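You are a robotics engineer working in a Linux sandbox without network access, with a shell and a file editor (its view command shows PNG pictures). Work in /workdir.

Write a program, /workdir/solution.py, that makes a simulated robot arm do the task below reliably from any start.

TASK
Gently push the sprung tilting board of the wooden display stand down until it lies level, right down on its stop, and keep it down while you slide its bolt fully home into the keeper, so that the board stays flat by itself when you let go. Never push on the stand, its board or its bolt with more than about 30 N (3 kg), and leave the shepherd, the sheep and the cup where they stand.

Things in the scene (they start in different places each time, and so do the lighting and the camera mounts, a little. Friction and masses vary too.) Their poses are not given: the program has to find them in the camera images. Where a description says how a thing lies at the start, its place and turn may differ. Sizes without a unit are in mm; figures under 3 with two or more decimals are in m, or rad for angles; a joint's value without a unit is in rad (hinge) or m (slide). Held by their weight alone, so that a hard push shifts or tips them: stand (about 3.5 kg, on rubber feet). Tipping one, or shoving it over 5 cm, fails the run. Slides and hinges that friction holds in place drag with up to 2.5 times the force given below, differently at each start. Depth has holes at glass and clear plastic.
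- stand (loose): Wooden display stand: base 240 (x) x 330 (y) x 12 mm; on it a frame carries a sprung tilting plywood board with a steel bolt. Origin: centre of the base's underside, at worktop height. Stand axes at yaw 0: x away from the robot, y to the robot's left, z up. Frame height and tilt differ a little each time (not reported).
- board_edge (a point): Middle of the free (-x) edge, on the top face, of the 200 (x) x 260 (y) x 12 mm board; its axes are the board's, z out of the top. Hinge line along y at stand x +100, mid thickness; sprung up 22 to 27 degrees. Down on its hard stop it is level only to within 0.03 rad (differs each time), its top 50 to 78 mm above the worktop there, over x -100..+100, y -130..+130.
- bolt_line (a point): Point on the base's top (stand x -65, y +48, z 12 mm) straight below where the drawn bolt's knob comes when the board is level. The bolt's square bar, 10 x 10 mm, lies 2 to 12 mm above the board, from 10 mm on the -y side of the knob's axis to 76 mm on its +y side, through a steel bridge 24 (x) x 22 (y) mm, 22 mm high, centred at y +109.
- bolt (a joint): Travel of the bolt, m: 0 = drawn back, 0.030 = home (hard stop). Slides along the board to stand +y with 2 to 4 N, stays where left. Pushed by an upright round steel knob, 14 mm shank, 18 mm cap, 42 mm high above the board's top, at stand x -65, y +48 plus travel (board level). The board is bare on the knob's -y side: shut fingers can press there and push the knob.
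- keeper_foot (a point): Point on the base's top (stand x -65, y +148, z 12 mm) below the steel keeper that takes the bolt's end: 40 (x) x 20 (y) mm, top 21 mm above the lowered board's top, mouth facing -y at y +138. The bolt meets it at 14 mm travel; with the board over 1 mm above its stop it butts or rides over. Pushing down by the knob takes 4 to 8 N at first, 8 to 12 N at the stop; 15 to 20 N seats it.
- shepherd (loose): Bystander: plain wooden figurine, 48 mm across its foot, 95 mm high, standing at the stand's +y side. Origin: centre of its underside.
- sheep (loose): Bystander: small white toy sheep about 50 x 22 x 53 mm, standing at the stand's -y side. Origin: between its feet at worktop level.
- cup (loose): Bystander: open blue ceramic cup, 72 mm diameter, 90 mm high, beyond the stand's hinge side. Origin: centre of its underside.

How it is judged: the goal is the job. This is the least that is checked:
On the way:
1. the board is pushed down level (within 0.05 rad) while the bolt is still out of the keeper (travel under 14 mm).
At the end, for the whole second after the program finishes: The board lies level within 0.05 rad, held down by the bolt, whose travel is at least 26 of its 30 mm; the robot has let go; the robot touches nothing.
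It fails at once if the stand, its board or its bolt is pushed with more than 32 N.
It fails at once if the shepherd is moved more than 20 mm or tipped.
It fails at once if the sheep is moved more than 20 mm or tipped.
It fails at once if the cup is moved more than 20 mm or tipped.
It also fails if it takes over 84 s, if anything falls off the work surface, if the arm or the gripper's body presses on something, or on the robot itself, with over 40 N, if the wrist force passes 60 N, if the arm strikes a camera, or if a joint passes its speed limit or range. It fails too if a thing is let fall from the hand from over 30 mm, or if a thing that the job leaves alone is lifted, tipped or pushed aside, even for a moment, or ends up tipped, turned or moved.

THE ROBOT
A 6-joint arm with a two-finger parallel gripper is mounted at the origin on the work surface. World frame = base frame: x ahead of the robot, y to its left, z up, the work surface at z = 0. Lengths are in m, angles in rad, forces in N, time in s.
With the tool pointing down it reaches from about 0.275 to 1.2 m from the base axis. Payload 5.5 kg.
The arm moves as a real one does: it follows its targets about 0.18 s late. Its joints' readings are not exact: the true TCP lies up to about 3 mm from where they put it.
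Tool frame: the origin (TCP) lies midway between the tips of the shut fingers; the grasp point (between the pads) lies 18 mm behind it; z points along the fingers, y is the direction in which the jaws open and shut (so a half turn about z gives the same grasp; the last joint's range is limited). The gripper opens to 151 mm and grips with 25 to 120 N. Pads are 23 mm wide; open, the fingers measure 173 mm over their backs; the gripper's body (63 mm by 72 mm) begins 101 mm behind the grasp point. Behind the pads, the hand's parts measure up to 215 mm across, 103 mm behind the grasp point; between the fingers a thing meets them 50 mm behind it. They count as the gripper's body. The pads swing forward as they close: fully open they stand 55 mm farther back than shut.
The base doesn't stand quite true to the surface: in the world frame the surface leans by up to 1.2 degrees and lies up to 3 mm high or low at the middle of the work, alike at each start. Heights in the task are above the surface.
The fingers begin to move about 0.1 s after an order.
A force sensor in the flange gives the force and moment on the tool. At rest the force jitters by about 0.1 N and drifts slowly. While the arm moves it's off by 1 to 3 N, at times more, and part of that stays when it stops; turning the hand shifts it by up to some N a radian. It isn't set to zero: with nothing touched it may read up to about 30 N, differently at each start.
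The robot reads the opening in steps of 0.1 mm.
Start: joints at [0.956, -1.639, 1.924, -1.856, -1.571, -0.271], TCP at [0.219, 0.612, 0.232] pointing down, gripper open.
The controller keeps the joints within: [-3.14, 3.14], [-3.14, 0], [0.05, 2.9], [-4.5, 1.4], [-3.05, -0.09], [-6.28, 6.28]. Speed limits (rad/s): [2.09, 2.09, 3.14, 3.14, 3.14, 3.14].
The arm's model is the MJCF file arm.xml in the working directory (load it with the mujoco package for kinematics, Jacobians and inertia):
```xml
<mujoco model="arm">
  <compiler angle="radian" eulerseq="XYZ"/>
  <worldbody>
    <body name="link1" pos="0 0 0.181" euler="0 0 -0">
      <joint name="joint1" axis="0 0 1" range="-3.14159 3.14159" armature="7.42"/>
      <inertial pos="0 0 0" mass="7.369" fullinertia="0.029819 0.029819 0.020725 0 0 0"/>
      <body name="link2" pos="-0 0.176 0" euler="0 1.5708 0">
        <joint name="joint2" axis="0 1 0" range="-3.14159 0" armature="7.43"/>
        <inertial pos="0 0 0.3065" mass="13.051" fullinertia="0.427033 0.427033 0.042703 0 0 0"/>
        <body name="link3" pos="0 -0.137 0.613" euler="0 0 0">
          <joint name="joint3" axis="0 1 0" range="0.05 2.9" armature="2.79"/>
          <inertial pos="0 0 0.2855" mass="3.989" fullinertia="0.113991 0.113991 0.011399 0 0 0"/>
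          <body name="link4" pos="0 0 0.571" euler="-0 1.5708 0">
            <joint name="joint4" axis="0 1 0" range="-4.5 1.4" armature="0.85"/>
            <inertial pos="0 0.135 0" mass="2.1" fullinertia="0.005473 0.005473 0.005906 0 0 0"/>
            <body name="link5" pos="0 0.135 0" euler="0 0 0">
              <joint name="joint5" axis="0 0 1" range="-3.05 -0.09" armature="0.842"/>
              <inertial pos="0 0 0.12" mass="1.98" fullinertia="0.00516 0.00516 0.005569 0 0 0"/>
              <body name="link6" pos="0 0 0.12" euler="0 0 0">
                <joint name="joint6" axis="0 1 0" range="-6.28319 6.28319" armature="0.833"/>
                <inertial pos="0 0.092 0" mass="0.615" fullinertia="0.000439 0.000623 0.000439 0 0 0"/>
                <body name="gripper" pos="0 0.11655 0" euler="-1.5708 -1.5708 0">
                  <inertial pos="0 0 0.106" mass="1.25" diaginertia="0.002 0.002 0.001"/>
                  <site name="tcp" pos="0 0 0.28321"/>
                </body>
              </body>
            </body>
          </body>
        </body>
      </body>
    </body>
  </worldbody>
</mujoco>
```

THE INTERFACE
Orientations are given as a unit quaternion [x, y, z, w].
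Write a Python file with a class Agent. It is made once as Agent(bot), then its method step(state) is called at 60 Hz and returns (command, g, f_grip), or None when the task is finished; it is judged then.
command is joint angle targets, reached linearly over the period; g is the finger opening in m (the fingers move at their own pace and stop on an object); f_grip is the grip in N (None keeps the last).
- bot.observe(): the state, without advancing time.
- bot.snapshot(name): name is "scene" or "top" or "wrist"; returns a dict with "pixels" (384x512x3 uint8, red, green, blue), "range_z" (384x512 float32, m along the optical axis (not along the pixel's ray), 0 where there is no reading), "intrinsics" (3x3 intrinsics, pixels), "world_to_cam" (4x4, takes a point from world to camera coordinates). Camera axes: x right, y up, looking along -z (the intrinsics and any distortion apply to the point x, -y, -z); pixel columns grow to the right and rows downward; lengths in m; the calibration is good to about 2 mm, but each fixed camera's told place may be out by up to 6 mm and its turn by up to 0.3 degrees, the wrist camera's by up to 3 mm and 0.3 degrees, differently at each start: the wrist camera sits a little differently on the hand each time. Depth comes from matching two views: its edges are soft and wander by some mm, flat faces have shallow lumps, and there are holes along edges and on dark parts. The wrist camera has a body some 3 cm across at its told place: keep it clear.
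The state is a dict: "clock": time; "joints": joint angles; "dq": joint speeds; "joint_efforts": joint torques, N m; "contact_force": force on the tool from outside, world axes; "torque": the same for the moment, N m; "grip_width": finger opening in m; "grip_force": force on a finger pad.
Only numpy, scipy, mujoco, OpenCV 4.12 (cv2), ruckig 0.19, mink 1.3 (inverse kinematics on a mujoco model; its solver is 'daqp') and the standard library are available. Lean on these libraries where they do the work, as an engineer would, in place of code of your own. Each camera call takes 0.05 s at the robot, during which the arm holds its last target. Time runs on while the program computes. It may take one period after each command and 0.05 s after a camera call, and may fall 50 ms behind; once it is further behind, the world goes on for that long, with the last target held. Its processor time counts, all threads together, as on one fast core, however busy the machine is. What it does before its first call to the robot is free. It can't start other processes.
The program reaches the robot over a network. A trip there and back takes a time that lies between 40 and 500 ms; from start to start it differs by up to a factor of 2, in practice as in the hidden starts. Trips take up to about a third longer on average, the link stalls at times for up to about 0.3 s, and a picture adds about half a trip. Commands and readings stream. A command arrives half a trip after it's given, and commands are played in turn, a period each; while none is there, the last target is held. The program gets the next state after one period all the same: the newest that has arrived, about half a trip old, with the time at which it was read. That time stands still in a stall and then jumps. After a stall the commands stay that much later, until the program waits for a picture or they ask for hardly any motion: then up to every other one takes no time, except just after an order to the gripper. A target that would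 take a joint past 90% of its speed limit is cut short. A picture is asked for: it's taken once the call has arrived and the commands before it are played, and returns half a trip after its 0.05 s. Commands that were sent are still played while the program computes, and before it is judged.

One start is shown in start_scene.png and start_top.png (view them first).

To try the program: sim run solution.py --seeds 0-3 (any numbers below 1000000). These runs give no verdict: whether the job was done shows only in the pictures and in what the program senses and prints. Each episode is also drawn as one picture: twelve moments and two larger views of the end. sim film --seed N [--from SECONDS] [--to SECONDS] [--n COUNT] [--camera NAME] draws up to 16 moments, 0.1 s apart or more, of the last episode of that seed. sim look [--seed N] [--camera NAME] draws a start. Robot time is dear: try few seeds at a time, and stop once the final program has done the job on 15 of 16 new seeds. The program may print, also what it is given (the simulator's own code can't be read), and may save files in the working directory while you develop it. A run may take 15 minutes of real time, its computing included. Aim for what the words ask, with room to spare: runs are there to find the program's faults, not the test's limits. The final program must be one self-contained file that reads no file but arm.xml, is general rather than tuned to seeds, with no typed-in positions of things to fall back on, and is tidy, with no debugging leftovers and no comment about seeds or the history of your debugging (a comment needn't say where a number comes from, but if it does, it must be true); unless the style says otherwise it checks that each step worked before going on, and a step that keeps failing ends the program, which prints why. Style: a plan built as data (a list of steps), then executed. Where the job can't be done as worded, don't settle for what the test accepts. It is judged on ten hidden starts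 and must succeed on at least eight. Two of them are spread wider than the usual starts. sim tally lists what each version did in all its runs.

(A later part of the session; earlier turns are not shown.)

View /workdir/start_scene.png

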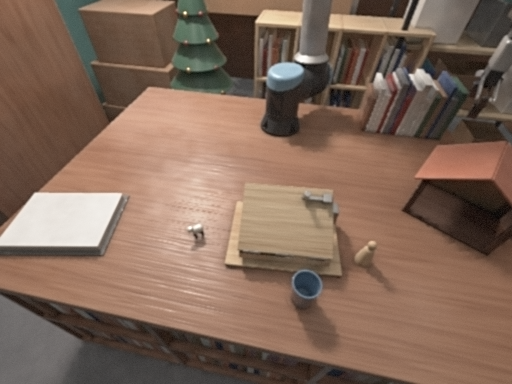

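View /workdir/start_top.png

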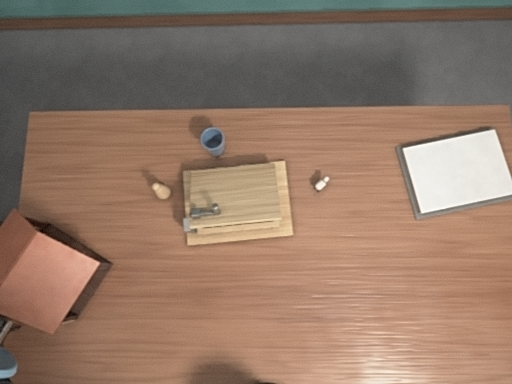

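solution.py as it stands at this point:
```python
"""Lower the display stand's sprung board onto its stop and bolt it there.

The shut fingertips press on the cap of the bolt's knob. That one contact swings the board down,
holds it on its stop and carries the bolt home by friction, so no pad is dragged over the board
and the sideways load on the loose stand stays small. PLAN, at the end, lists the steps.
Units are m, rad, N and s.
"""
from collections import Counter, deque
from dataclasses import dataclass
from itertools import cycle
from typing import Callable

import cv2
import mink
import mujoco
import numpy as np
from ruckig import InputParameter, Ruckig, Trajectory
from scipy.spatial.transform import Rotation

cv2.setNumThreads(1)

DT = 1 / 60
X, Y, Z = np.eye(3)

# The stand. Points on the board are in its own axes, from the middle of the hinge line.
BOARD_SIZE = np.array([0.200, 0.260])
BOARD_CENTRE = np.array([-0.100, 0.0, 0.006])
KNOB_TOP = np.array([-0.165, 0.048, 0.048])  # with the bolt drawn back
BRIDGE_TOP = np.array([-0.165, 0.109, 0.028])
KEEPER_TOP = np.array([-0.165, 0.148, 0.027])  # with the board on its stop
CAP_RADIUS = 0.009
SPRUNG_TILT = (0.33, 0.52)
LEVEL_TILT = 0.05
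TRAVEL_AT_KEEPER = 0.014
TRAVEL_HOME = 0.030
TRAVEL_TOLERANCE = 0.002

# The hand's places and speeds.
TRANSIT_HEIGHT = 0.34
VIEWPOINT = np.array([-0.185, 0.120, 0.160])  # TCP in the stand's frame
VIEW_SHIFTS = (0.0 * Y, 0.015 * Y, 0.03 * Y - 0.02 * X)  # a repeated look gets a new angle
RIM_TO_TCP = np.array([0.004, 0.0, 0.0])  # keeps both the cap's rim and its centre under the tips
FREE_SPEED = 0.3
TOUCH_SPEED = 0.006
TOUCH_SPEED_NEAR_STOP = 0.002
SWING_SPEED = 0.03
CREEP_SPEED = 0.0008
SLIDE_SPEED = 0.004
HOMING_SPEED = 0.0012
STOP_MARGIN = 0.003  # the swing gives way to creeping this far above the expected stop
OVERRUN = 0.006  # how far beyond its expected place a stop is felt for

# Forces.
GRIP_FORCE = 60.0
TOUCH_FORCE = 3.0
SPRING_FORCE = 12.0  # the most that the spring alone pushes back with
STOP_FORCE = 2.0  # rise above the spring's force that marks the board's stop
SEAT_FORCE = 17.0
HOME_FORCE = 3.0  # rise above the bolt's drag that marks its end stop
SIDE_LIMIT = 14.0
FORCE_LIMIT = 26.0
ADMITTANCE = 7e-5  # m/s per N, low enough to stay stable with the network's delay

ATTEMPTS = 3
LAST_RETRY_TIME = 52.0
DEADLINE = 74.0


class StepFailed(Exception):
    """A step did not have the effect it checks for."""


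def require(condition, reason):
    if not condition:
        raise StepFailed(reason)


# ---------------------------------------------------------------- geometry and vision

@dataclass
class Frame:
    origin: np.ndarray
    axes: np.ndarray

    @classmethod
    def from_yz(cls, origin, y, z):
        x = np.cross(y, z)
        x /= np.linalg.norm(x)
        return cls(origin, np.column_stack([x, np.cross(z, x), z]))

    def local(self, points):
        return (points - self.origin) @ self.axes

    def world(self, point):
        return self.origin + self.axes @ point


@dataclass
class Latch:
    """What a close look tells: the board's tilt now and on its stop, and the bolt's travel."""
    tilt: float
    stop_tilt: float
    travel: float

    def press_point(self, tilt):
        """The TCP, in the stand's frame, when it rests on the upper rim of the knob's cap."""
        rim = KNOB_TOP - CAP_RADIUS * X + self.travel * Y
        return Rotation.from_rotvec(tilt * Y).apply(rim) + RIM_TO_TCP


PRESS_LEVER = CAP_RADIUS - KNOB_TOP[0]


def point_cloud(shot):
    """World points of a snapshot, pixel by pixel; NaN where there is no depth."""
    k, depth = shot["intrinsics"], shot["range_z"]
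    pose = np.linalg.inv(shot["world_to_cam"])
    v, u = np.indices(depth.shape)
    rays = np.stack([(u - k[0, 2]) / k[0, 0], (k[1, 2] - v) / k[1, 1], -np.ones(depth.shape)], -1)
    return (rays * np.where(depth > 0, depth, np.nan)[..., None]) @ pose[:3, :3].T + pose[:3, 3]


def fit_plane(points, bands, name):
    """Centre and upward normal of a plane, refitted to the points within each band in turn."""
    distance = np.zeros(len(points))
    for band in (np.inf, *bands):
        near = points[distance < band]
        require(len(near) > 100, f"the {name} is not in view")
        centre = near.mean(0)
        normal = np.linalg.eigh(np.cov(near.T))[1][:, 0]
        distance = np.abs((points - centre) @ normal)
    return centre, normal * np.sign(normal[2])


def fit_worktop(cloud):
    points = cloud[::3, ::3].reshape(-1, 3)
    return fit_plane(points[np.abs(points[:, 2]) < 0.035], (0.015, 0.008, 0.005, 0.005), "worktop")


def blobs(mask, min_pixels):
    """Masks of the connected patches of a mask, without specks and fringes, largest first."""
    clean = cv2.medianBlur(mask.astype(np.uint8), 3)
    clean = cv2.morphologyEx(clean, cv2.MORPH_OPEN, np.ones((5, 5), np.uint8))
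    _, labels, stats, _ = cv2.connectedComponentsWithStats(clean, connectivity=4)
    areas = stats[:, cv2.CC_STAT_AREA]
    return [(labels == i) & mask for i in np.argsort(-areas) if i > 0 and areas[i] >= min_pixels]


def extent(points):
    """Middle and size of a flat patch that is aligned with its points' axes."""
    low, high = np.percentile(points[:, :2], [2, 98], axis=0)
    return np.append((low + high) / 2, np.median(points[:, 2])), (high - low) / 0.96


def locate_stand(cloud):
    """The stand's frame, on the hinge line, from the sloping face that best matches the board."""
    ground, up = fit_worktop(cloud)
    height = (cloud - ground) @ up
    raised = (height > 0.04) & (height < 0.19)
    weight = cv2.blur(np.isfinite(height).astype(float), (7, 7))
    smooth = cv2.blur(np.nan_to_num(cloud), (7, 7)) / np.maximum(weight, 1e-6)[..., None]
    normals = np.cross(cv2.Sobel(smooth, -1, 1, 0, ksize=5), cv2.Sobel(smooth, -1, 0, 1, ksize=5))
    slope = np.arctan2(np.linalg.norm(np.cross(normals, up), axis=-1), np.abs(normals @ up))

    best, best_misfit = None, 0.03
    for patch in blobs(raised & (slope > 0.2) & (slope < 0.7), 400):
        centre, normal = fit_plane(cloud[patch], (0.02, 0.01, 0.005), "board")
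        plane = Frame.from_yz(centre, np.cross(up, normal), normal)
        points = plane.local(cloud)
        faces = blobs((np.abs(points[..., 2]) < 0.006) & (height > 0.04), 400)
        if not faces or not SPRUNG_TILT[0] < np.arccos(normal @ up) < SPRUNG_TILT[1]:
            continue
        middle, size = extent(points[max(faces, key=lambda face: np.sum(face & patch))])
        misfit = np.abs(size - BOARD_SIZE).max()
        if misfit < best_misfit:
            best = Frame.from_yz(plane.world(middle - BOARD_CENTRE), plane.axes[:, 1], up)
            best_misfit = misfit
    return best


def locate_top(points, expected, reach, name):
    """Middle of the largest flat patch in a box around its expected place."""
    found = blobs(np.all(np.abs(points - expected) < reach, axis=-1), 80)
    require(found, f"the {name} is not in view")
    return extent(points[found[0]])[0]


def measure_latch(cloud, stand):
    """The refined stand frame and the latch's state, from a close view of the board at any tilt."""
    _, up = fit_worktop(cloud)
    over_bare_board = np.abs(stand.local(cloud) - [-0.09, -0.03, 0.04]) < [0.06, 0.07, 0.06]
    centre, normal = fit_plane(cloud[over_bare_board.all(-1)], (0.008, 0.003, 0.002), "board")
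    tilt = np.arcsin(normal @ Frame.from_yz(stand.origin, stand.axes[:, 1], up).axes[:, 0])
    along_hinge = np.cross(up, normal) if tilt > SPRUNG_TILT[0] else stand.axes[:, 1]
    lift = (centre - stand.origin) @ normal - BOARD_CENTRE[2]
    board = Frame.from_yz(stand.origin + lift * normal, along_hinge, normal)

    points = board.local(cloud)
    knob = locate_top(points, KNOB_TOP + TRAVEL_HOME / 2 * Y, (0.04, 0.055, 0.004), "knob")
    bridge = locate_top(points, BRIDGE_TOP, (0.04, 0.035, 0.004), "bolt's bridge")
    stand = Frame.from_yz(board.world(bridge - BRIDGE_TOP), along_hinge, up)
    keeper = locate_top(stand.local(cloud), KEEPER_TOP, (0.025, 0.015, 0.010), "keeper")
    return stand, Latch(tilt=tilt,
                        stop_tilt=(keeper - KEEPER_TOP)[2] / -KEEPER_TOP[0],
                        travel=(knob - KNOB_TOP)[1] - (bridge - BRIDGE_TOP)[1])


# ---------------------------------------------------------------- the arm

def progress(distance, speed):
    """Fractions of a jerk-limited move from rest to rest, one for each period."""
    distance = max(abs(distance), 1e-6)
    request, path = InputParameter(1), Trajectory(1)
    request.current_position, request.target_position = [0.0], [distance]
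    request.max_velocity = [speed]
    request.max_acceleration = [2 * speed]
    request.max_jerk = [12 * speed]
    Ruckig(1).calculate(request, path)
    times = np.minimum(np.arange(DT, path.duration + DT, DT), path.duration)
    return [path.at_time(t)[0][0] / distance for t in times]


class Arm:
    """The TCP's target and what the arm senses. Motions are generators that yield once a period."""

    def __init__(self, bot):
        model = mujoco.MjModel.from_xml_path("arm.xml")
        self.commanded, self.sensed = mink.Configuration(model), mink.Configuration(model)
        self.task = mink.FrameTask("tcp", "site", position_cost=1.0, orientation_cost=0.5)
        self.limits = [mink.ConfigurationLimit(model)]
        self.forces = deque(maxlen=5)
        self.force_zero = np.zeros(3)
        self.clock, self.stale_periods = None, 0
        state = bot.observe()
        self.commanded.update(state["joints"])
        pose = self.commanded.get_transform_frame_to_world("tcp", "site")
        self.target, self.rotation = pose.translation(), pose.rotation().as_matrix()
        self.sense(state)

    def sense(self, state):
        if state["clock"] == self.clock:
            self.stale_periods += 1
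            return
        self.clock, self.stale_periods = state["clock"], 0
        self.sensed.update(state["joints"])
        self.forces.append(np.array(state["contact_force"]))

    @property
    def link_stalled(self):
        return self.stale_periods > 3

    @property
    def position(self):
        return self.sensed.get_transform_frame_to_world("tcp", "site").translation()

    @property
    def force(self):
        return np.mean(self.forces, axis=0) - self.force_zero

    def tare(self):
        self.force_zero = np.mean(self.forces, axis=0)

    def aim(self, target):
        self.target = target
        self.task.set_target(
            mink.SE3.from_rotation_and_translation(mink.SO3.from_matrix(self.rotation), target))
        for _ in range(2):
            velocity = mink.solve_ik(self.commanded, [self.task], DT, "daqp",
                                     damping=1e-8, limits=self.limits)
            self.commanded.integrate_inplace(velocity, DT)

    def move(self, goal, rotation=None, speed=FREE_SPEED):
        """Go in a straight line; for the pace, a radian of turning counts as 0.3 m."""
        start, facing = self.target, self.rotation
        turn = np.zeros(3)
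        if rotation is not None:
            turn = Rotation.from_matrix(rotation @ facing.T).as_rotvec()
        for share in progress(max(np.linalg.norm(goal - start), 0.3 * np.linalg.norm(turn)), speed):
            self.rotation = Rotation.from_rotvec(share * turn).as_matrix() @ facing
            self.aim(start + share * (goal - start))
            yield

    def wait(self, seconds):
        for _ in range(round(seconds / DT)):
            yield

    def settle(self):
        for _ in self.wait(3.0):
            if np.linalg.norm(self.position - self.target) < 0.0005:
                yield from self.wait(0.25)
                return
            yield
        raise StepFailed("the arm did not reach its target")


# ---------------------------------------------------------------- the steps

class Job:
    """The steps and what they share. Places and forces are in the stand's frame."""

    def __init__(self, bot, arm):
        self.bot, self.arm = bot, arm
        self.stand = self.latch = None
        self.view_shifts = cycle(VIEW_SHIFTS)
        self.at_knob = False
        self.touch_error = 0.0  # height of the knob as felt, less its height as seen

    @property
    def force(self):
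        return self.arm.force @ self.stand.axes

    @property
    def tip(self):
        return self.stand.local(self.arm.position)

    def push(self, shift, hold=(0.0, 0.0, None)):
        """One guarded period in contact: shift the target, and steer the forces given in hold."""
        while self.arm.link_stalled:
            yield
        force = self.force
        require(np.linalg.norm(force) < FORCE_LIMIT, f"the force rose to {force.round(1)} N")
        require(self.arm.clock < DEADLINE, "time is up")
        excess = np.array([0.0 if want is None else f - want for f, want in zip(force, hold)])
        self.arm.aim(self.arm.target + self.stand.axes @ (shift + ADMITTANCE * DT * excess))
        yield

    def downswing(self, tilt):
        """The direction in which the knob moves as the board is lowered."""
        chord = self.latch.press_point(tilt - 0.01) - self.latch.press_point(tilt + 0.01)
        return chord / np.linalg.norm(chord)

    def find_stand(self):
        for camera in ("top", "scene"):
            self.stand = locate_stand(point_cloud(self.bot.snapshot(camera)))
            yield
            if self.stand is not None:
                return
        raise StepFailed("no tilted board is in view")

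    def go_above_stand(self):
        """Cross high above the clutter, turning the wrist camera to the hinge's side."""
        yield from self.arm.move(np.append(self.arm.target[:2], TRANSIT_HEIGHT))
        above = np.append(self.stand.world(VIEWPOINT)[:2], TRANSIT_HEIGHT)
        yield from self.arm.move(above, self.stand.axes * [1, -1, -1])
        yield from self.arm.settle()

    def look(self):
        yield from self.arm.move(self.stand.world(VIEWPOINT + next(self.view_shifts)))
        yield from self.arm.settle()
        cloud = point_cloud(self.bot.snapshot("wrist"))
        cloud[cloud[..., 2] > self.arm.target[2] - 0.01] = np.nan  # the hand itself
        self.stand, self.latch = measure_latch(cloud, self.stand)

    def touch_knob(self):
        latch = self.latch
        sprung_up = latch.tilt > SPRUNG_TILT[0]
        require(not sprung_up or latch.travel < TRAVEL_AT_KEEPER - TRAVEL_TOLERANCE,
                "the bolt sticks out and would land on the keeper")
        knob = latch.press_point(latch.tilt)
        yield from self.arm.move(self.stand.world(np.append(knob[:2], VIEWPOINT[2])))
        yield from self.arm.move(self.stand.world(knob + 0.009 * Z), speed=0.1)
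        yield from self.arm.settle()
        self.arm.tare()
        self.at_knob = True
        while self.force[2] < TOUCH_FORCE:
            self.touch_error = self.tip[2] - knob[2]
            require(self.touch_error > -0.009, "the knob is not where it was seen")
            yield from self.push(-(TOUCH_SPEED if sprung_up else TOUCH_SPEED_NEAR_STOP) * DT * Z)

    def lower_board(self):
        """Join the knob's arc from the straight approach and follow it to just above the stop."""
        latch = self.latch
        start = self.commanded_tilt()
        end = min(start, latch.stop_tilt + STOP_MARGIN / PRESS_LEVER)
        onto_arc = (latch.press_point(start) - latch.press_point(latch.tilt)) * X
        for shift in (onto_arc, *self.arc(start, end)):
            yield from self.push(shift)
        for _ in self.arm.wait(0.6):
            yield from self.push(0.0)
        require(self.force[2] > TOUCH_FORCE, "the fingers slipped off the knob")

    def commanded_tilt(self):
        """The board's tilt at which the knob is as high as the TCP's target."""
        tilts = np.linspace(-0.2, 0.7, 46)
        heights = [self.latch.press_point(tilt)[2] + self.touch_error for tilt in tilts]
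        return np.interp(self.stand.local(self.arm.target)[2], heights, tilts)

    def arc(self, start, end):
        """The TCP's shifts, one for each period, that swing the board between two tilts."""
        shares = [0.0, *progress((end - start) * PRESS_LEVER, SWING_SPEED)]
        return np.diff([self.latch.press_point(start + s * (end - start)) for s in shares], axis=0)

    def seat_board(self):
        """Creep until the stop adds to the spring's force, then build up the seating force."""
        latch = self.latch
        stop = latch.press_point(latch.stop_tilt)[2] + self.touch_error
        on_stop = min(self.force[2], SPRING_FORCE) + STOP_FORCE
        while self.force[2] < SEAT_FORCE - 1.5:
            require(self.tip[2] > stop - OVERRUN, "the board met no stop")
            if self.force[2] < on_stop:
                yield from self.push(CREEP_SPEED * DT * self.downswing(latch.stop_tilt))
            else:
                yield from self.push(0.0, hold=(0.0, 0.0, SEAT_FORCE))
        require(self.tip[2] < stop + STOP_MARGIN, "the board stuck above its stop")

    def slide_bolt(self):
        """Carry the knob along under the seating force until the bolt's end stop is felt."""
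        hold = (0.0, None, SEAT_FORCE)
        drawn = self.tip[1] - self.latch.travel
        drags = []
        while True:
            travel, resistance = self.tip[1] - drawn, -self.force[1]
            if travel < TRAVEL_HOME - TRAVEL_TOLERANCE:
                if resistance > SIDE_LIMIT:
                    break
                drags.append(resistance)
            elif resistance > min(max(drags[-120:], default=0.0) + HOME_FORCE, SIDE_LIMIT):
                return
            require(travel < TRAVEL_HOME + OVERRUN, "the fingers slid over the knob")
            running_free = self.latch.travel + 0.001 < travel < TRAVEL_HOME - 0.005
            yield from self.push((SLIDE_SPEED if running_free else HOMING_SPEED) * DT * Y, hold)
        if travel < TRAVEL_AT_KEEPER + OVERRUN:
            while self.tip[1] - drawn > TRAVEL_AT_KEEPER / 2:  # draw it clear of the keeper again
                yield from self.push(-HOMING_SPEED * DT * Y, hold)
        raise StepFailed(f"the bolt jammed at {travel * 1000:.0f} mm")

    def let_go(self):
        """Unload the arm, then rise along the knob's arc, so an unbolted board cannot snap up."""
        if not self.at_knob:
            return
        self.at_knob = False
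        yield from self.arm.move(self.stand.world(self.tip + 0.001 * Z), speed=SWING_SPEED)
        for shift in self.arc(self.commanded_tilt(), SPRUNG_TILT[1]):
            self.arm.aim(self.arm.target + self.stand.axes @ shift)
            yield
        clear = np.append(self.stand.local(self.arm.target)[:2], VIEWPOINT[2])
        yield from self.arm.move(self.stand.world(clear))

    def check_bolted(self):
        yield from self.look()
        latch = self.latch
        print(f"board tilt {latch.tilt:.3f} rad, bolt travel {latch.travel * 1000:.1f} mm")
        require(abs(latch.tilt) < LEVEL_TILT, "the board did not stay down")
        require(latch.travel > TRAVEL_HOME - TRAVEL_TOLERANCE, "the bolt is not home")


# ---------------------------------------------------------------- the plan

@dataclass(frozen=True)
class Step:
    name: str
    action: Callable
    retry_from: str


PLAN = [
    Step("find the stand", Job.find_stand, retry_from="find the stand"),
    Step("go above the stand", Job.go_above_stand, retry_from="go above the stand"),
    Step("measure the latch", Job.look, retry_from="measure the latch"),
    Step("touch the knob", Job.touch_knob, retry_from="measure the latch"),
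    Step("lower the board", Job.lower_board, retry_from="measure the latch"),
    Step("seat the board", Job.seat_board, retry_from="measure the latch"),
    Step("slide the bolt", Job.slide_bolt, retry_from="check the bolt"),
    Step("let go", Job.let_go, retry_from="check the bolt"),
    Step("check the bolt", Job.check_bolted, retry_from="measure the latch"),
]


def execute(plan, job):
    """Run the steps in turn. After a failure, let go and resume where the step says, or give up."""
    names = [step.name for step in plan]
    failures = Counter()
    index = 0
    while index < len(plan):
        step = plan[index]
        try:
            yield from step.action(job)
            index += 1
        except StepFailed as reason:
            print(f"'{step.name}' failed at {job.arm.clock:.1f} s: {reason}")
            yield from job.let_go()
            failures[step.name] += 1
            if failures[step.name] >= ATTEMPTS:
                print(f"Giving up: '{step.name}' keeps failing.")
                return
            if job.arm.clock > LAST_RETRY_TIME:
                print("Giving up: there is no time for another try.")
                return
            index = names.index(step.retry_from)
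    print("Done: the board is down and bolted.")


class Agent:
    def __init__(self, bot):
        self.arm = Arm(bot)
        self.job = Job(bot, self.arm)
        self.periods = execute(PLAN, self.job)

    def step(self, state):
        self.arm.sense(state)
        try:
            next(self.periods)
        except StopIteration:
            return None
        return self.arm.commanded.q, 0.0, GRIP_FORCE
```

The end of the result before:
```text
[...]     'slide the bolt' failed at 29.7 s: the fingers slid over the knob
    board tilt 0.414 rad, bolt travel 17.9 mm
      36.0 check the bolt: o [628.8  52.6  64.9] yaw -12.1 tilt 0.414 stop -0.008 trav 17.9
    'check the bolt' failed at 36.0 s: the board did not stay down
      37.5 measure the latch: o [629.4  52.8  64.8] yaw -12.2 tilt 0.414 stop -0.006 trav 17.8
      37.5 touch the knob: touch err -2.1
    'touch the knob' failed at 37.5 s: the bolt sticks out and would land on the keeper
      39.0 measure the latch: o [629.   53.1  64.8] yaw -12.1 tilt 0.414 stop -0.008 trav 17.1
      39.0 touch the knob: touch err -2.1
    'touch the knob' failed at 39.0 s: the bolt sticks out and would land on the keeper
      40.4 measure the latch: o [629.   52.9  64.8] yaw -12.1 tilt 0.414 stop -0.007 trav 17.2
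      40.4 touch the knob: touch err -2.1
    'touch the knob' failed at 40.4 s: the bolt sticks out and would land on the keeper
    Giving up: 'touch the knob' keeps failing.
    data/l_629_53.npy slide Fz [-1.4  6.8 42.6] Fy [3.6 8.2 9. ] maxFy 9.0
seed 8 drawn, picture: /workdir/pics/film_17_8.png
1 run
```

```bash
cd /workdir; python - <<'E'
import numpy as np,glob
from scipy.ndimage import median_filter
np.set_printoptions(precision=3,suppress=True,linewidth=150)
L=np.load('data/l_629_53.npy');i=L[:,10].argmax();print(L[i-4:i+5][:,[0,6,7,8,9,10]]);print(L[L[:,1]==6][::40][:,[0,6,7,8,9,10]])
for f in glob.glob('data/l_*'):
    L=np.load(f);d=np.abs(L[:,8:11]-median_filter(L[:,8:11],(9,1))).max(1);m=L[:,1]==3
    a=L[m][:-15] 
    print(f,(d>3).sum(),d.max().round(1),'free Fz',np.percentile(a[:,10],[0,100]),'max gap',np.diff(L[:,0]).max())
E
sim film --seed 8 --from 18 --to 34 --n 12 --camera scene
```

```text
[[26.267  0.08   0.048  0.736  2.729  2.827]
 [26.275  0.081  0.048  0.511  3.383  2.702]
 [26.292  0.081  0.048  0.493  3.01   2.67 ]
 [26.317  0.081  0.048  0.467  0.397  0.564]
 [26.333  0.081  0.048 -5.203 -3.479 42.618]
 [26.35   0.081  0.048  6.104  1.732  6.751]
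 [26.367  0.081  0.048  1.681  0.159  4.582]
 [26.383  0.081  0.048  1.874  0.182  5.841]
 [26.4    0.081  0.048  1.962  0.019  5.387]]
[[14.483  0.051  0.048 -2.447  1.359  7.431]
 [15.15   0.051  0.048 -1.581 -1.644  7.453]
 [15.808  0.052  0.048 -1.196 -3.219  7.09 ]
 [16.483  0.054  0.048 -1.16  -3.355  7.012]
 [17.15   0.056  0.048 -0.845 -3.183  7.101]
 [17.817  0.059  0.048 -0.955 -3.351  6.623]
 [18.483  0.062  0.048 -0.02  -3.919  6.753]
 [19.15   0.064  0.048 -0.281 -6.481  6.99 ]
 [19.817  0.067  0.048 -0.284 -6.193  7.296]
 [20.483  0.069  0.048 -0.341 -7.147  7.374]
 [21.15   0.072  0.048 -0.468 -7.192  7.648]
 [21.817  0.074  0.048 -0.058 -7.757  7.664]
 [22.483  0.075  0.048 -0.017 -8.067  7.392]
 [23.15   0.076  0.048 -0.27  -8.624  7.768]
 [23.817  0.077  0.048  0.032 -8.262  7.684]
 [24.483  0.078  0.048  0.123 -8.41   7.561]
 [25.15   0.079  0.048  0.481 -7.377  6.853]
 [25.817  0.079  0.048  0.746 -4.953  4.851]
 [26.483  0.081  0.048  2.15  -0.398  5.399]
 [27.15   0.081  0.048  1.649 -3.52   5.551]
 [27.817  0.082  0.048  1.364 -3.497  5.516]
 [28.483  0.083  0.048  0.506 -3.624  5.778]
 [29.15   0.084  0.048  0.284 -3.73   5.715]
 [29.817  0.084  0.048 -0.047 -3.926  5.677]
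 [30.483  0.084  0.05   0.2   -1.505  5.589]
 [31.142  0.084  0.058  0.74  -1.526  4.395]
 [31.817  0.084  0.077  2.898 -1.198  2.579]
 [32.483  0.084  0.094 -0.923 -0.2   -0.569]
 [33.15   0.084  0.111  0.477  0.315 -0.344]
 [33.817  0.084  0.125 -0.036 -0.074 -0.367]
 [34.483  0.084  0.145  0.206  0.677 -0.021]]
data/l_715_-53.npy 0 0.9 free Fz [-0.268  0.748] max gap 0.25839999999999996
data/l_735_-24.npy 0 0.8 free Fz [-0.596  0.891] max gap 0.28329999999999966
data/l_655_-53.npy 0 1.7 free Fz [-0.641  0.413] max gap 0.40829999999999966
data/l_682_-68.npy 0 1.2 free Fz [-1.039  3.338] max gap 3.3832999999999984
data/l_734_-133.npy 0 0.9 free Fz [-0.488  0.295] max gap 0.34999999999999964
data/l_632_298.npy 0 0.8 free Fz [-0.438  0.887] max gap 0.34999999999999964
data/l_600_-39.npy 0 1.5 free Fz [-0.792  0.247] max gap 0.25839999999999996
data/l_629_53.npy 5 38.0 free Fz [-0.594  0.433] max gap 5.850000000000001
data/l_785_-57.npy 0 0.9 free Fz [-0.982  0.468] max gap 0.26670000000000016
picture: /workdir/pics/part_0_8.png
```

```bash
cd /workdir; python - <<'E'
s=open('solution.py').read()
a=s.index('    def slide_bolt');b=s.index('    def let_go')
s=s[:a]+'''    def slide_bolt(self):
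        """Carry the knob along under the seating force until the bolt's end stop is felt."""
        hold = (0.0, None, SEAT_FORCE)
        drawn = self.tip[1] - self.latch.travel
        drags = []
        while True:
            travel, resistance = self.tip[1] - drawn, -self.force[1]
            require(travel < TRAVEL_HOME + OVERRUN, "the fingers slid over the knob")
            starting = travel < self.latch.travel + DRAG_TRAVEL
            home = travel > TRAVEL_HOME - TRAVEL_TOLERANCE
            if starting:
                drags.append(resistance)
            if resistance > min(max(drags) + (HOME_FORCE if home else JAM_FORCE), SIDE_LIMIT):
                break
            if self.force[2] < SPRING_FORCE + STOP_FORCE:
                speed = 0.0
            elif starting or travel > TRAVEL_HOME - HOMING_TRAVEL:
                speed = HOMING_SPEED
            else:
                speed = SLIDE_SPEED
            yield from self.push(speed * DT * Y, hold)
        if travel < TRAVEL_AT_KEEPER + OVERRUN:
            while self.tip[1] - drawn > TRAVEL_AT_KEEPER - 2 * TRAVEL_TOLERANCE:
                yield from self.push(-HOMING_SPEED * DT * Y, hold)  # back clear of the keeper
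        require(home, f"the bolt jammed at {travel * 1000:.0f} mm")

'''+s[b:]
def r(a,b):
    global s
    assert s.count(a)==1,a
    s=s.replace(a,b)
r("SIDE_LIMIT = 14.0","JAM_FORCE = 5.0  # rise above the bolt's drag that marks a jam on the way\nSIDE_LIMIT = 14.0")
r("OVERRUN = 0.006","DRAG_TRAVEL = 0.002  # the slow start of the slide, over which the bolt's drag is measured\nHOMING_TRAVEL = 0.004  # the slow end of the slide\nOVERRUN = 0.006")
r("SLIDE_SPEED = 0.004","SLIDE_SPEED = 0.003")
open('solution.py','w').write(s)
E
cat solution.py devtail.py > dev.py
cp dev.py dev3.py; cat >> dev3.py <<'E'
_p=Job.push;_seat=PLAN[5].action;Job.n=0
def seat(j):
    global SPRING_FORCE,JAM_FORCE
    j.n+=1
    SPRING_FORCE,JAM_FORCE=(0,2.) if j.n==1 else (12.,5.)
    if j.n>1: yield from _seat(j)
PLAN[5]=Step(PLAN[5].name,seat,PLAN[5].retry_from)
def push(s,shift,hold=(0.,0.,None)):
    yield from _p(s,shift,(*hold[:2],None) if s.n==1 else hold)
Job.push=push
E
sim run dev3.py --seeds 8; sim run dev.py --seeds 9-12
```

```text
seed 8: ran (67.73 s)
  peaks (forces smoothed over 0.04 s; joint_speed as a share of its limit): {'wrist_N': 19.74, 'joint_speed': 0.29}
  printed:
      6.0 measure the latch: o [628.8  52.9  64.7] yaw -12.2 tilt 0.415 stop -0.007 trav 2.7
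      10.9 touch the knob: touch err -2.1
      14.5 lower the board: F [-2.6  1.3  7.6] rel stop [0.7 0.3 3.4]
      26.0 slide the bolt: F [0.2 3.1 7.1] rel stop [0.6 7.6 3.7]
    'slide the bolt' failed at 26.0 s: the bolt jammed at 15 mm
    board tilt 0.414 rad, bolt travel 9.3 mm
      32.4 check the bolt: o [628.9  52.9  64.8] yaw -12.2 tilt 0.414 stop -0.007 trav 9.3
    'check the bolt' failed at 32.4 s: the board did not stay down
      33.9 measure the latch: o [628.9  52.8  65. ] yaw -12.2 tilt 0.415 stop -0.007 trav 9.5
      38.9 touch the knob: touch err -2.3
      42.6 lower the board: F [-2.8  0.5  8.3] rel stop [0.7 0.3 3.5]
      48.7 seat the board: F [-2.5 -0.2 15.5] rel stop [-0.3  0.4  0.5]
      59.6 slide the bolt: F [-0.2 -6.  17.6] rel stop [-0.5 21.8  0.4]
    board tilt 0.003 rad, bolt travel 30.0 mm
      66.1 check the bolt: o [629.9  52.4  64.7] yaw -12.2 tilt 0.003 stop -0.007 trav 30.0
    Done: the board is down and bolted.
    data/l_630_52.npy slide Fz [-1.8  7.1 17.6] Fy [2.9 3.6 7.5] maxFy 8.0
seed 8 drawn, picture: /workdir/pics/film_18_8.png
1 run
seed 9: ran (41.89 s)
  peaks (forces smoothed over 0.04 s; joint_speed as a share of its limit): {'wrist_N': 17.2, 'joint_speed': 0.28}
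  printed:
      6.4 measure the latch: o [794.1  28.8  65.3] yaw 21.3 tilt 0.444 stop 0.021 trav 6.7
      11.5 touch the knob: touch err -3.1
      15.0 lower the board: F [-2.8  1.1  9.2] rel stop [0.7 0.1 3.5]
      21.3 seat the board: F [-1.8  1.4 15.5] rel stop [-0.4  0.1  0.4]
      33.8 slide the bolt: F [ 0.  -5.5 15.7] rel stop [-0.5 24.6  0.4]
    board tilt 0.033 rad, bolt travel 30.2 mm
      40.3 check the bolt: o [794.9  28.8  65.4] yaw 21.3 tilt 0.033 stop 0.021 trav 30.2
    Done: the board is down and bolted.
    data/l_795_29.npy slide Fz [13.8 16.6 17.6] Fy [2.3 2.6 5.7] maxFy 7.3
seed 10: ran (39.62 s)
  peaks (forces smoothed over 0.04 s; joint_speed as a share of its limit): {'wrist_N': 19.51, 'joint_speed': 0.29}
  printed:
      6.2 measure the latch: o [662.7  26.3  56. ] yaw -6.7 tilt 0.401 stop -0.024 trav 5.7
      11.0 touch the knob: touch err 1.3
      14.5 lower the board: F [-3.4  0.7  9.2] rel stop [0.6 0.1 3.5]
      19.2 seat the board: F [-3.5 -0.1 15.5] rel stop [-0.1  0.2  1. ]
      31.1 slide the bolt: F [-0.3 -6.  17.5] rel stop [-0.3 24.9  0.9]
    board tilt -0.009 rad, bolt travel 30.7 mm
      37.8 check the bolt: o [664.1  26.   55.2] yaw -6.7 tilt -0.009 stop -0.017 trav 30.7
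    Done: the board is down and bolted.
    data/l_664_26.npy slide Fz [15.3 16.5 17.7] Fy [2.7 3.  6.1] maxFy 8.4
seed 11: ran (42.5 s)
  peaks (forces smoothed over 0.04 s; joint_speed as a share of its limit): {'wrist_N': 20.34, 'joint_speed': 0.28}
  printed:
      6.2 measure the latch: o [639.5 -58.   51.8] yaw -31.4 tilt 0.444 stop 0.020 trav 1.3
      10.7 touch the knob: touch err 0.3
      14.3 lower the board: F [-2.9  1.2  8.2] rel stop [0.8 0.4 3.4]
      20.6 seat the board: F [-1.9 -0.8 15.6] rel stop [-0.2  0.6  0.6]
      34.4 slide the bolt: F [-0.1 -6.8 18.3] rel stop [-0.4 30.3  0.7]
    board tilt 0.033 rad, bolt travel 30.2 mm
      40.9 check the bolt: o [639.9 -57.9  51.8] yaw -31.4 tilt 0.033 stop 0.021 trav 30.2
    Done: the board is down and bolted.
    data/l_640_-58.npy slide Fz [15.3 17.  18.4] Fy [4.  4.5 6.9] maxFy 9.2
seed 12: ran (42.71 s)
  peaks (forces smoothed over 0.04 s; joint_speed as a share of its limit): {'wrist_N': 19.26, 'joint_speed': 0.25}
  printed:
      5.9 measure the latch: o [759.4 133.8  57.1] yaw 1.6 tilt 0.406 stop -0.018 trav 1.3
      11.0 touch the knob: touch err -2.2
      14.5 lower the board: F [-2.8  0.1  9.3] rel stop [ 0.7 -0.   3.5]
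      20.3 seat the board: F [-2.2  0.2 15.5] rel stop [-0.1 -0.   0.8]
      34.4 slide the bolt: F [-0.2 -6.9 17.2] rel stop [-0.3 29.9  0.7]
    board tilt -0.005 rad, bolt travel 30.6 mm
      41.1 check the bolt: o [761.  134.2  56.7] yaw 1.6 tilt -0.005 stop -0.016 trav 30.6
    Done: the board is down and bolted.
    data/l_761_134.npy slide Fz [15.2 16.6 17.5] Fy [3.6 4.  7.1] maxFy 9.2
seed 9 drawn, picture: /workdir/pics/film_22_9.png
seed 10 drawn, picture: /workdir/pics/film_22_10.png
seed 11 drawn, picture: /workdir/pics/film_22_11.png
seed 12 drawn, picture: /workdir/pics/film_22_12.png
4 run
```

```bash
cd /workdir; sim run solution.py --seeds 1000-1007 | grep -v '^  printed'; sim run solution.py --seeds 1008-1015| grep -v '^  printed'; awk 'length>100' solution.py
```

```text
seed 1000: ran (42.04 s)
  peaks (forces smoothed over 0.04 s; joint_speed as a share of its limit): {'wrist_N': 20.26, 'joint_speed': 0.25}
    board tilt -0.008 rad, bolt travel 30.4 mm
    Done: the board is down and bolted.
seed 1001: ran (43.66 s)
  peaks (forces smoothed over 0.04 s; joint_speed as a share of its limit): {'wrist_N': 18.32, 'joint_speed': 0.34}
    board tilt -0.007 rad, bolt travel 30.3 mm
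    Done: the board is down and bolted.
seed 1002: ran (43.24 s)
  peaks (forces smoothed over 0.04 s; joint_speed as a share of its limit): {'wrist_N': 19.71, 'joint_speed': 0.31}
    board tilt 0.013 rad, bolt travel 30.8 mm
    Done: the board is down and bolted.
seed 1003: ran (42.11 s)
  peaks (forces smoothed over 0.04 s; joint_speed as a share of its limit): {'wrist_N': 18.57, 'joint_speed': 0.3}
    board tilt 0.022 rad, bolt travel 29.9 mm
    Done: the board is down and bolted.
seed 1004: ran (42.84 s)
  peaks (forces smoothed over 0.04 s; joint_speed as a share of its limit): {'wrist_N': 20.23, 'joint_speed': 0.33}
    board tilt 0.028 rad, bolt travel 29.5 mm
    Done: the board is down and bolted.
seed 1005: ran (40.98 s)
  peaks (forces smoothed over 0.04 s; joint_speed as a share of its limit): {'wrist_N': 19.52, 'joint_speed': 0.24}
    board tilt 0.031 rad, bolt travel 29.6 mm
    Done: the board is down and bolted.
seed 1006: ran (40.98 s)
  peaks (forces smoothed over 0.04 s; joint_speed as a share of its limit): {'wrist_N': 19.64, 'joint_speed': 0.26}
    board tilt 0.001 rad, bolt travel 29.8 mm
    Done: the board is down and bolted.
seed 1007: ran (41.99 s)
  peaks (forces smoothed over 0.04 s; joint_speed as a share of its limit): {'wrist_N': 18.84, 'joint_speed': 0.28}
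    board tilt 0.032 rad, bolt travel 30.2 mm
    Done: the board is down and bolted.
seed 1000 drawn, picture: /workdir/pics/film_30_1000.png
seed 1001 drawn, picture: /workdir/pics/film_30_1001.png
seed 1002 drawn, picture: /workdir/pics/film_30_1002.png
seed 1003 drawn, picture: /workdir/pics/film_30_1003.png
seed 1004 drawn, picture: /workdir/pics/film_30_1004.png
seed 1005 drawn, picture: /workdir/pics/film_30_1005.png
seed 1006 drawn, picture: /workdir/pics/film_30_1006.png
seed 1007 drawn, picture: /workdir/pics/film_30_1007.png
8 run
seed 1008: ran (45.12 s)
  peaks (forces smoothed over 0.04 s; joint_speed as a share of its limit): {'wrist_N': 16.84, 'joint_speed': 0.29}
    board tilt 0.029 rad, bolt travel 30.1 mm
    Done: the board is down and bolted.
seed 1009: ran (42.15 s)
  peaks (forces smoothed over 0.04 s; joint_speed as a share of its limit): {'wrist_N': 19.42, 'joint_speed': 0.28}
    board tilt 0.016 rad, bolt travel 31.0 mm
    Done: the board is down and bolted.
seed 1010: ran (42.34 s)
  peaks (forces smoothed over 0.04 s; joint_speed as a share of its limit): {'wrist_N': 18.27, 'joint_speed': 0.35}
    board tilt 0.023 rad, bolt travel 30.1 mm
    Done: the board is down and bolted.
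seed 1011: ran (39.43 s)
  peaks (forces smoothed over 0.04 s; joint_speed as a share of its limit): {'wrist_N': 20.16, 'joint_speed': 0.28}
    board tilt 0.005 rad, bolt travel 30.2 mm
    Done: the board is down and bolted.
seed 1012: ran (44.34 s)
  peaks (forces smoothed over 0.04 s; joint_speed as a share of its limit): {'wrist_N': 17.97, 'joint_speed': 0.34}
    board tilt 0.019 rad, bolt travel 30.5 mm
    Done: the board is down and bolted.
seed 1013: ran (42.92 s)
  peaks (forces smoothed over 0.04 s; joint_speed as a share of its limit): {'wrist_N': 17.41, 'joint_speed': 0.28}
    board tilt -0.005 rad, bolt travel 31.4 mm
    Done: the board is down and bolted.
seed 1014: ran (44.81 s)
  peaks (forces smoothed over 0.04 s; joint_speed as a share of its limit): {'wrist_N': 17.16, 'joint_speed': 0.34}
    board tilt -0.006 rad, bolt travel 32.1 mm
    Done: the board is down and bolted.
seed 1015: ran (43.13 s)
  peaks (forces smoothed over 0.04 s; joint_speed as a share of its limit): {'wrist_N': 18.69, 'joint_speed': 0.28}
    board tilt -0.010 rad, bolt travel 31.0 mm
    Done: the board is down and bolted.
seed 1008 drawn, picture: /workdir/pics/film_38_1008.png
seed 1009 drawn, picture: /workdir/pics/film_38_1009.png
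seed 1010 drawn, picture: /workdir/pics/film_38_1010.png
seed 1011 drawn, picture: /workdir/pics/film_38_1011.png
seed 1012 drawn, picture: /workdir/pics/film_38_1012.png
seed 1013 drawn, picture: /workdir/pics/film_38_1013.png
seed 1014 drawn, picture: /workdir/pics/film_38_1014.png
seed 1015 drawn, picture: /workdir/pics/film_38_1015.png
8 run
```

View /workdir/pics/film_38_1014.png

```bash
cd /workdir; sim tally; python -c "
import cv2;print(cv2.imread('pics/film_38_1014.png').shape)"
```

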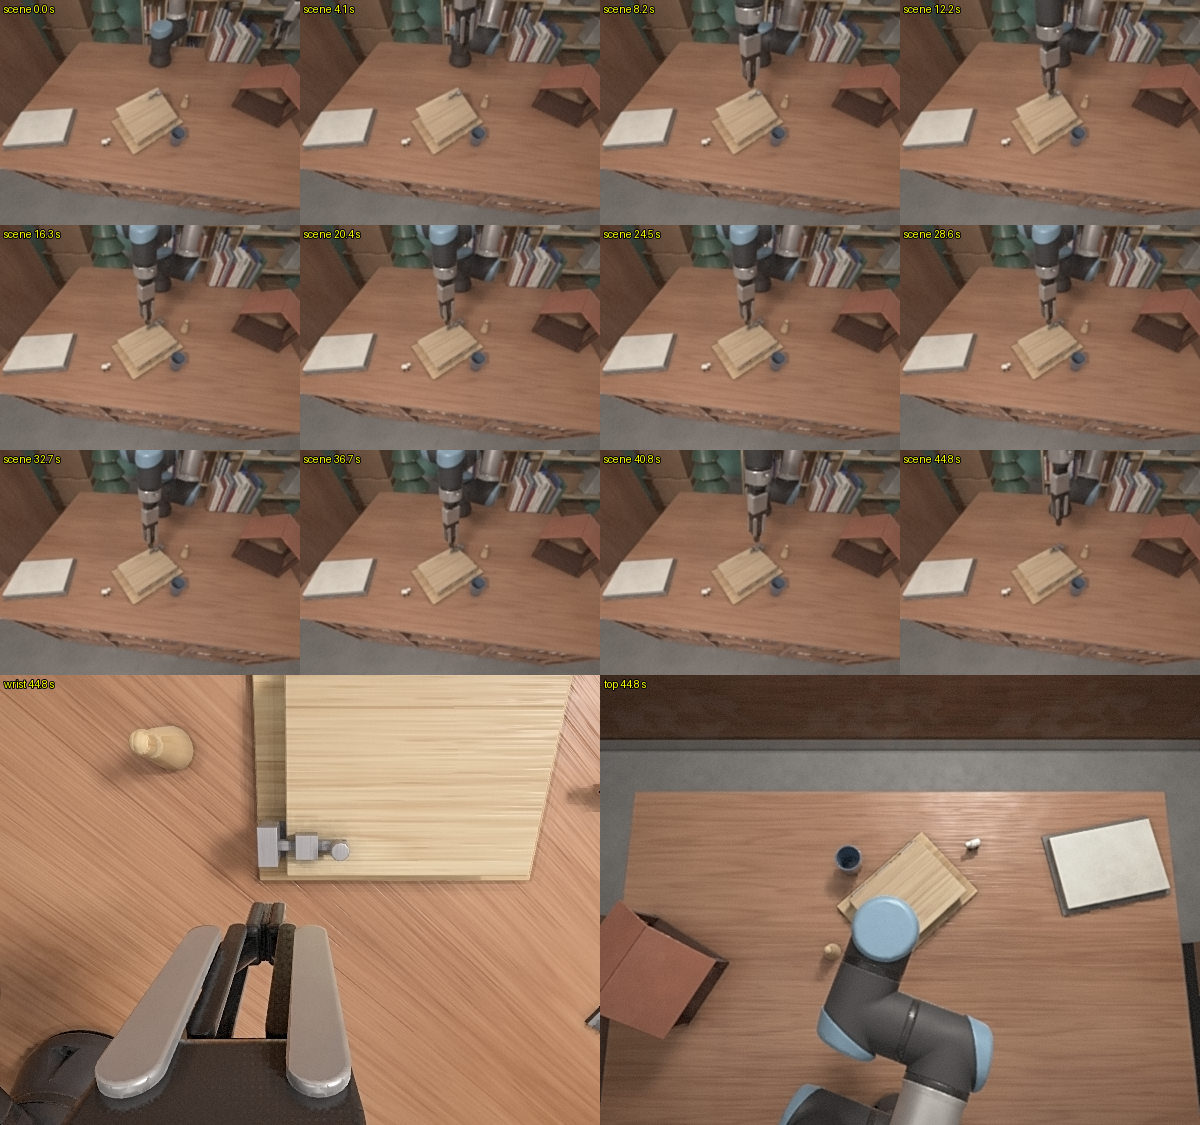

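```text
version 1, grab.py: 4 runs, on seeds 0-3; peak wrist force 0 N, highest fall 0 mm, largest shift of a thing to be left alone 0 mm
version 2, grab2.py: 2 runs, on seeds 0-1; peak wrist force 1 N, highest fall 0 mm, largest shift of a thing to be left alone 0 mm
version 3, exp.py: 2 runs, on seeds 0-1; peak wrist force 35 N, highest fall 0 mm, largest shift of a thing to be left alone 0 mm
version 4, dev.py: 3 runs, on seeds 0-2; peak wrist force 20 N, highest fall 0 mm, largest shift of a thing to be left alone 0 mm
version 5, dev2.py: 4 runs, on seeds 3-6; peak wrist force 27 N, highest fall 0 mm, largest shift of a thing to be left alone 0 mm
version 6, dev2.py: 1 runs, on seeds 7; peak wrist force 21 N, highest fall 0 mm, largest shift of a thing to be left alone 0 mm
version 7, dev3.py: 1 runs, on seeds 8; peak wrist force 12 N, highest fall 0 mm, largest shift of a thing to be left alone 0 mm
version 8, dev3.py: 1 runs, on seeds 8; peak wrist force 20 N, highest fall 0 mm, largest shift of a thing to be left alone 0 mm
version 9, dev.py: 4 runs, on seeds 9-12; peak wrist force 20 N, highest fall 0 mm, largest shift of a thing to be left alone 0 mm
version 10, solution.py as it stands: 16 runs, on seeds 1000-1015; peak wrist force 20 N, highest fall 0 mm, largest shift of a thing to be left alone 0 mm
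(1125, 1200, 3)
```

```bash
cd /workdir; python -c "
import cv2,glob,numpy as np
t=[cv2.imread(f)[730:930,150:450] for f in sorted(glob.glob('pics/film_*_10??.png'))]
cv2.imwrite('pics/ends.png',np.vstack([np.hstack(t[i:i+4]) for i in range(0,16,4)]))"; mkdir -p scratch; mv base.py grab*.py exp.py dev*.py t1.py t2.py v2.py viz.py pl.py data scratch/; ls
```

View /workdir/pics/ends.png

```text
arm.xml
pics
scratch
solution.py
start_scene.png
start_top.png
```

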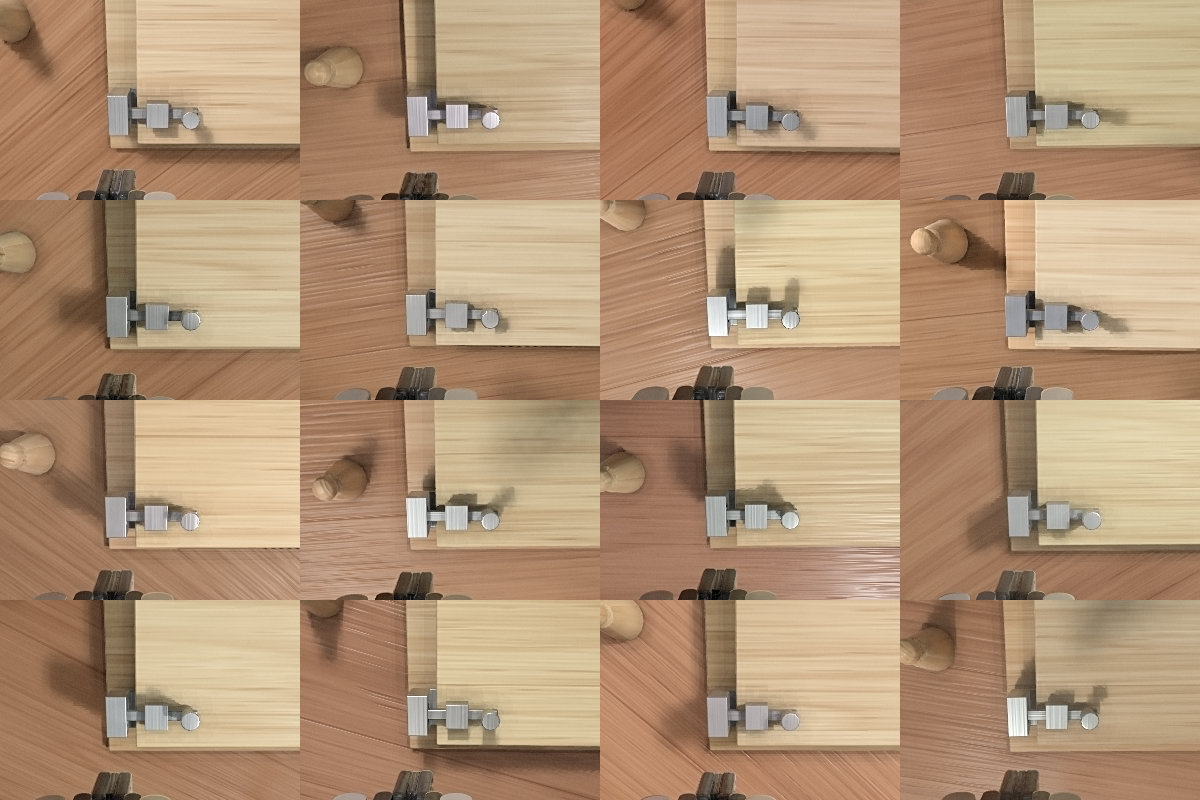

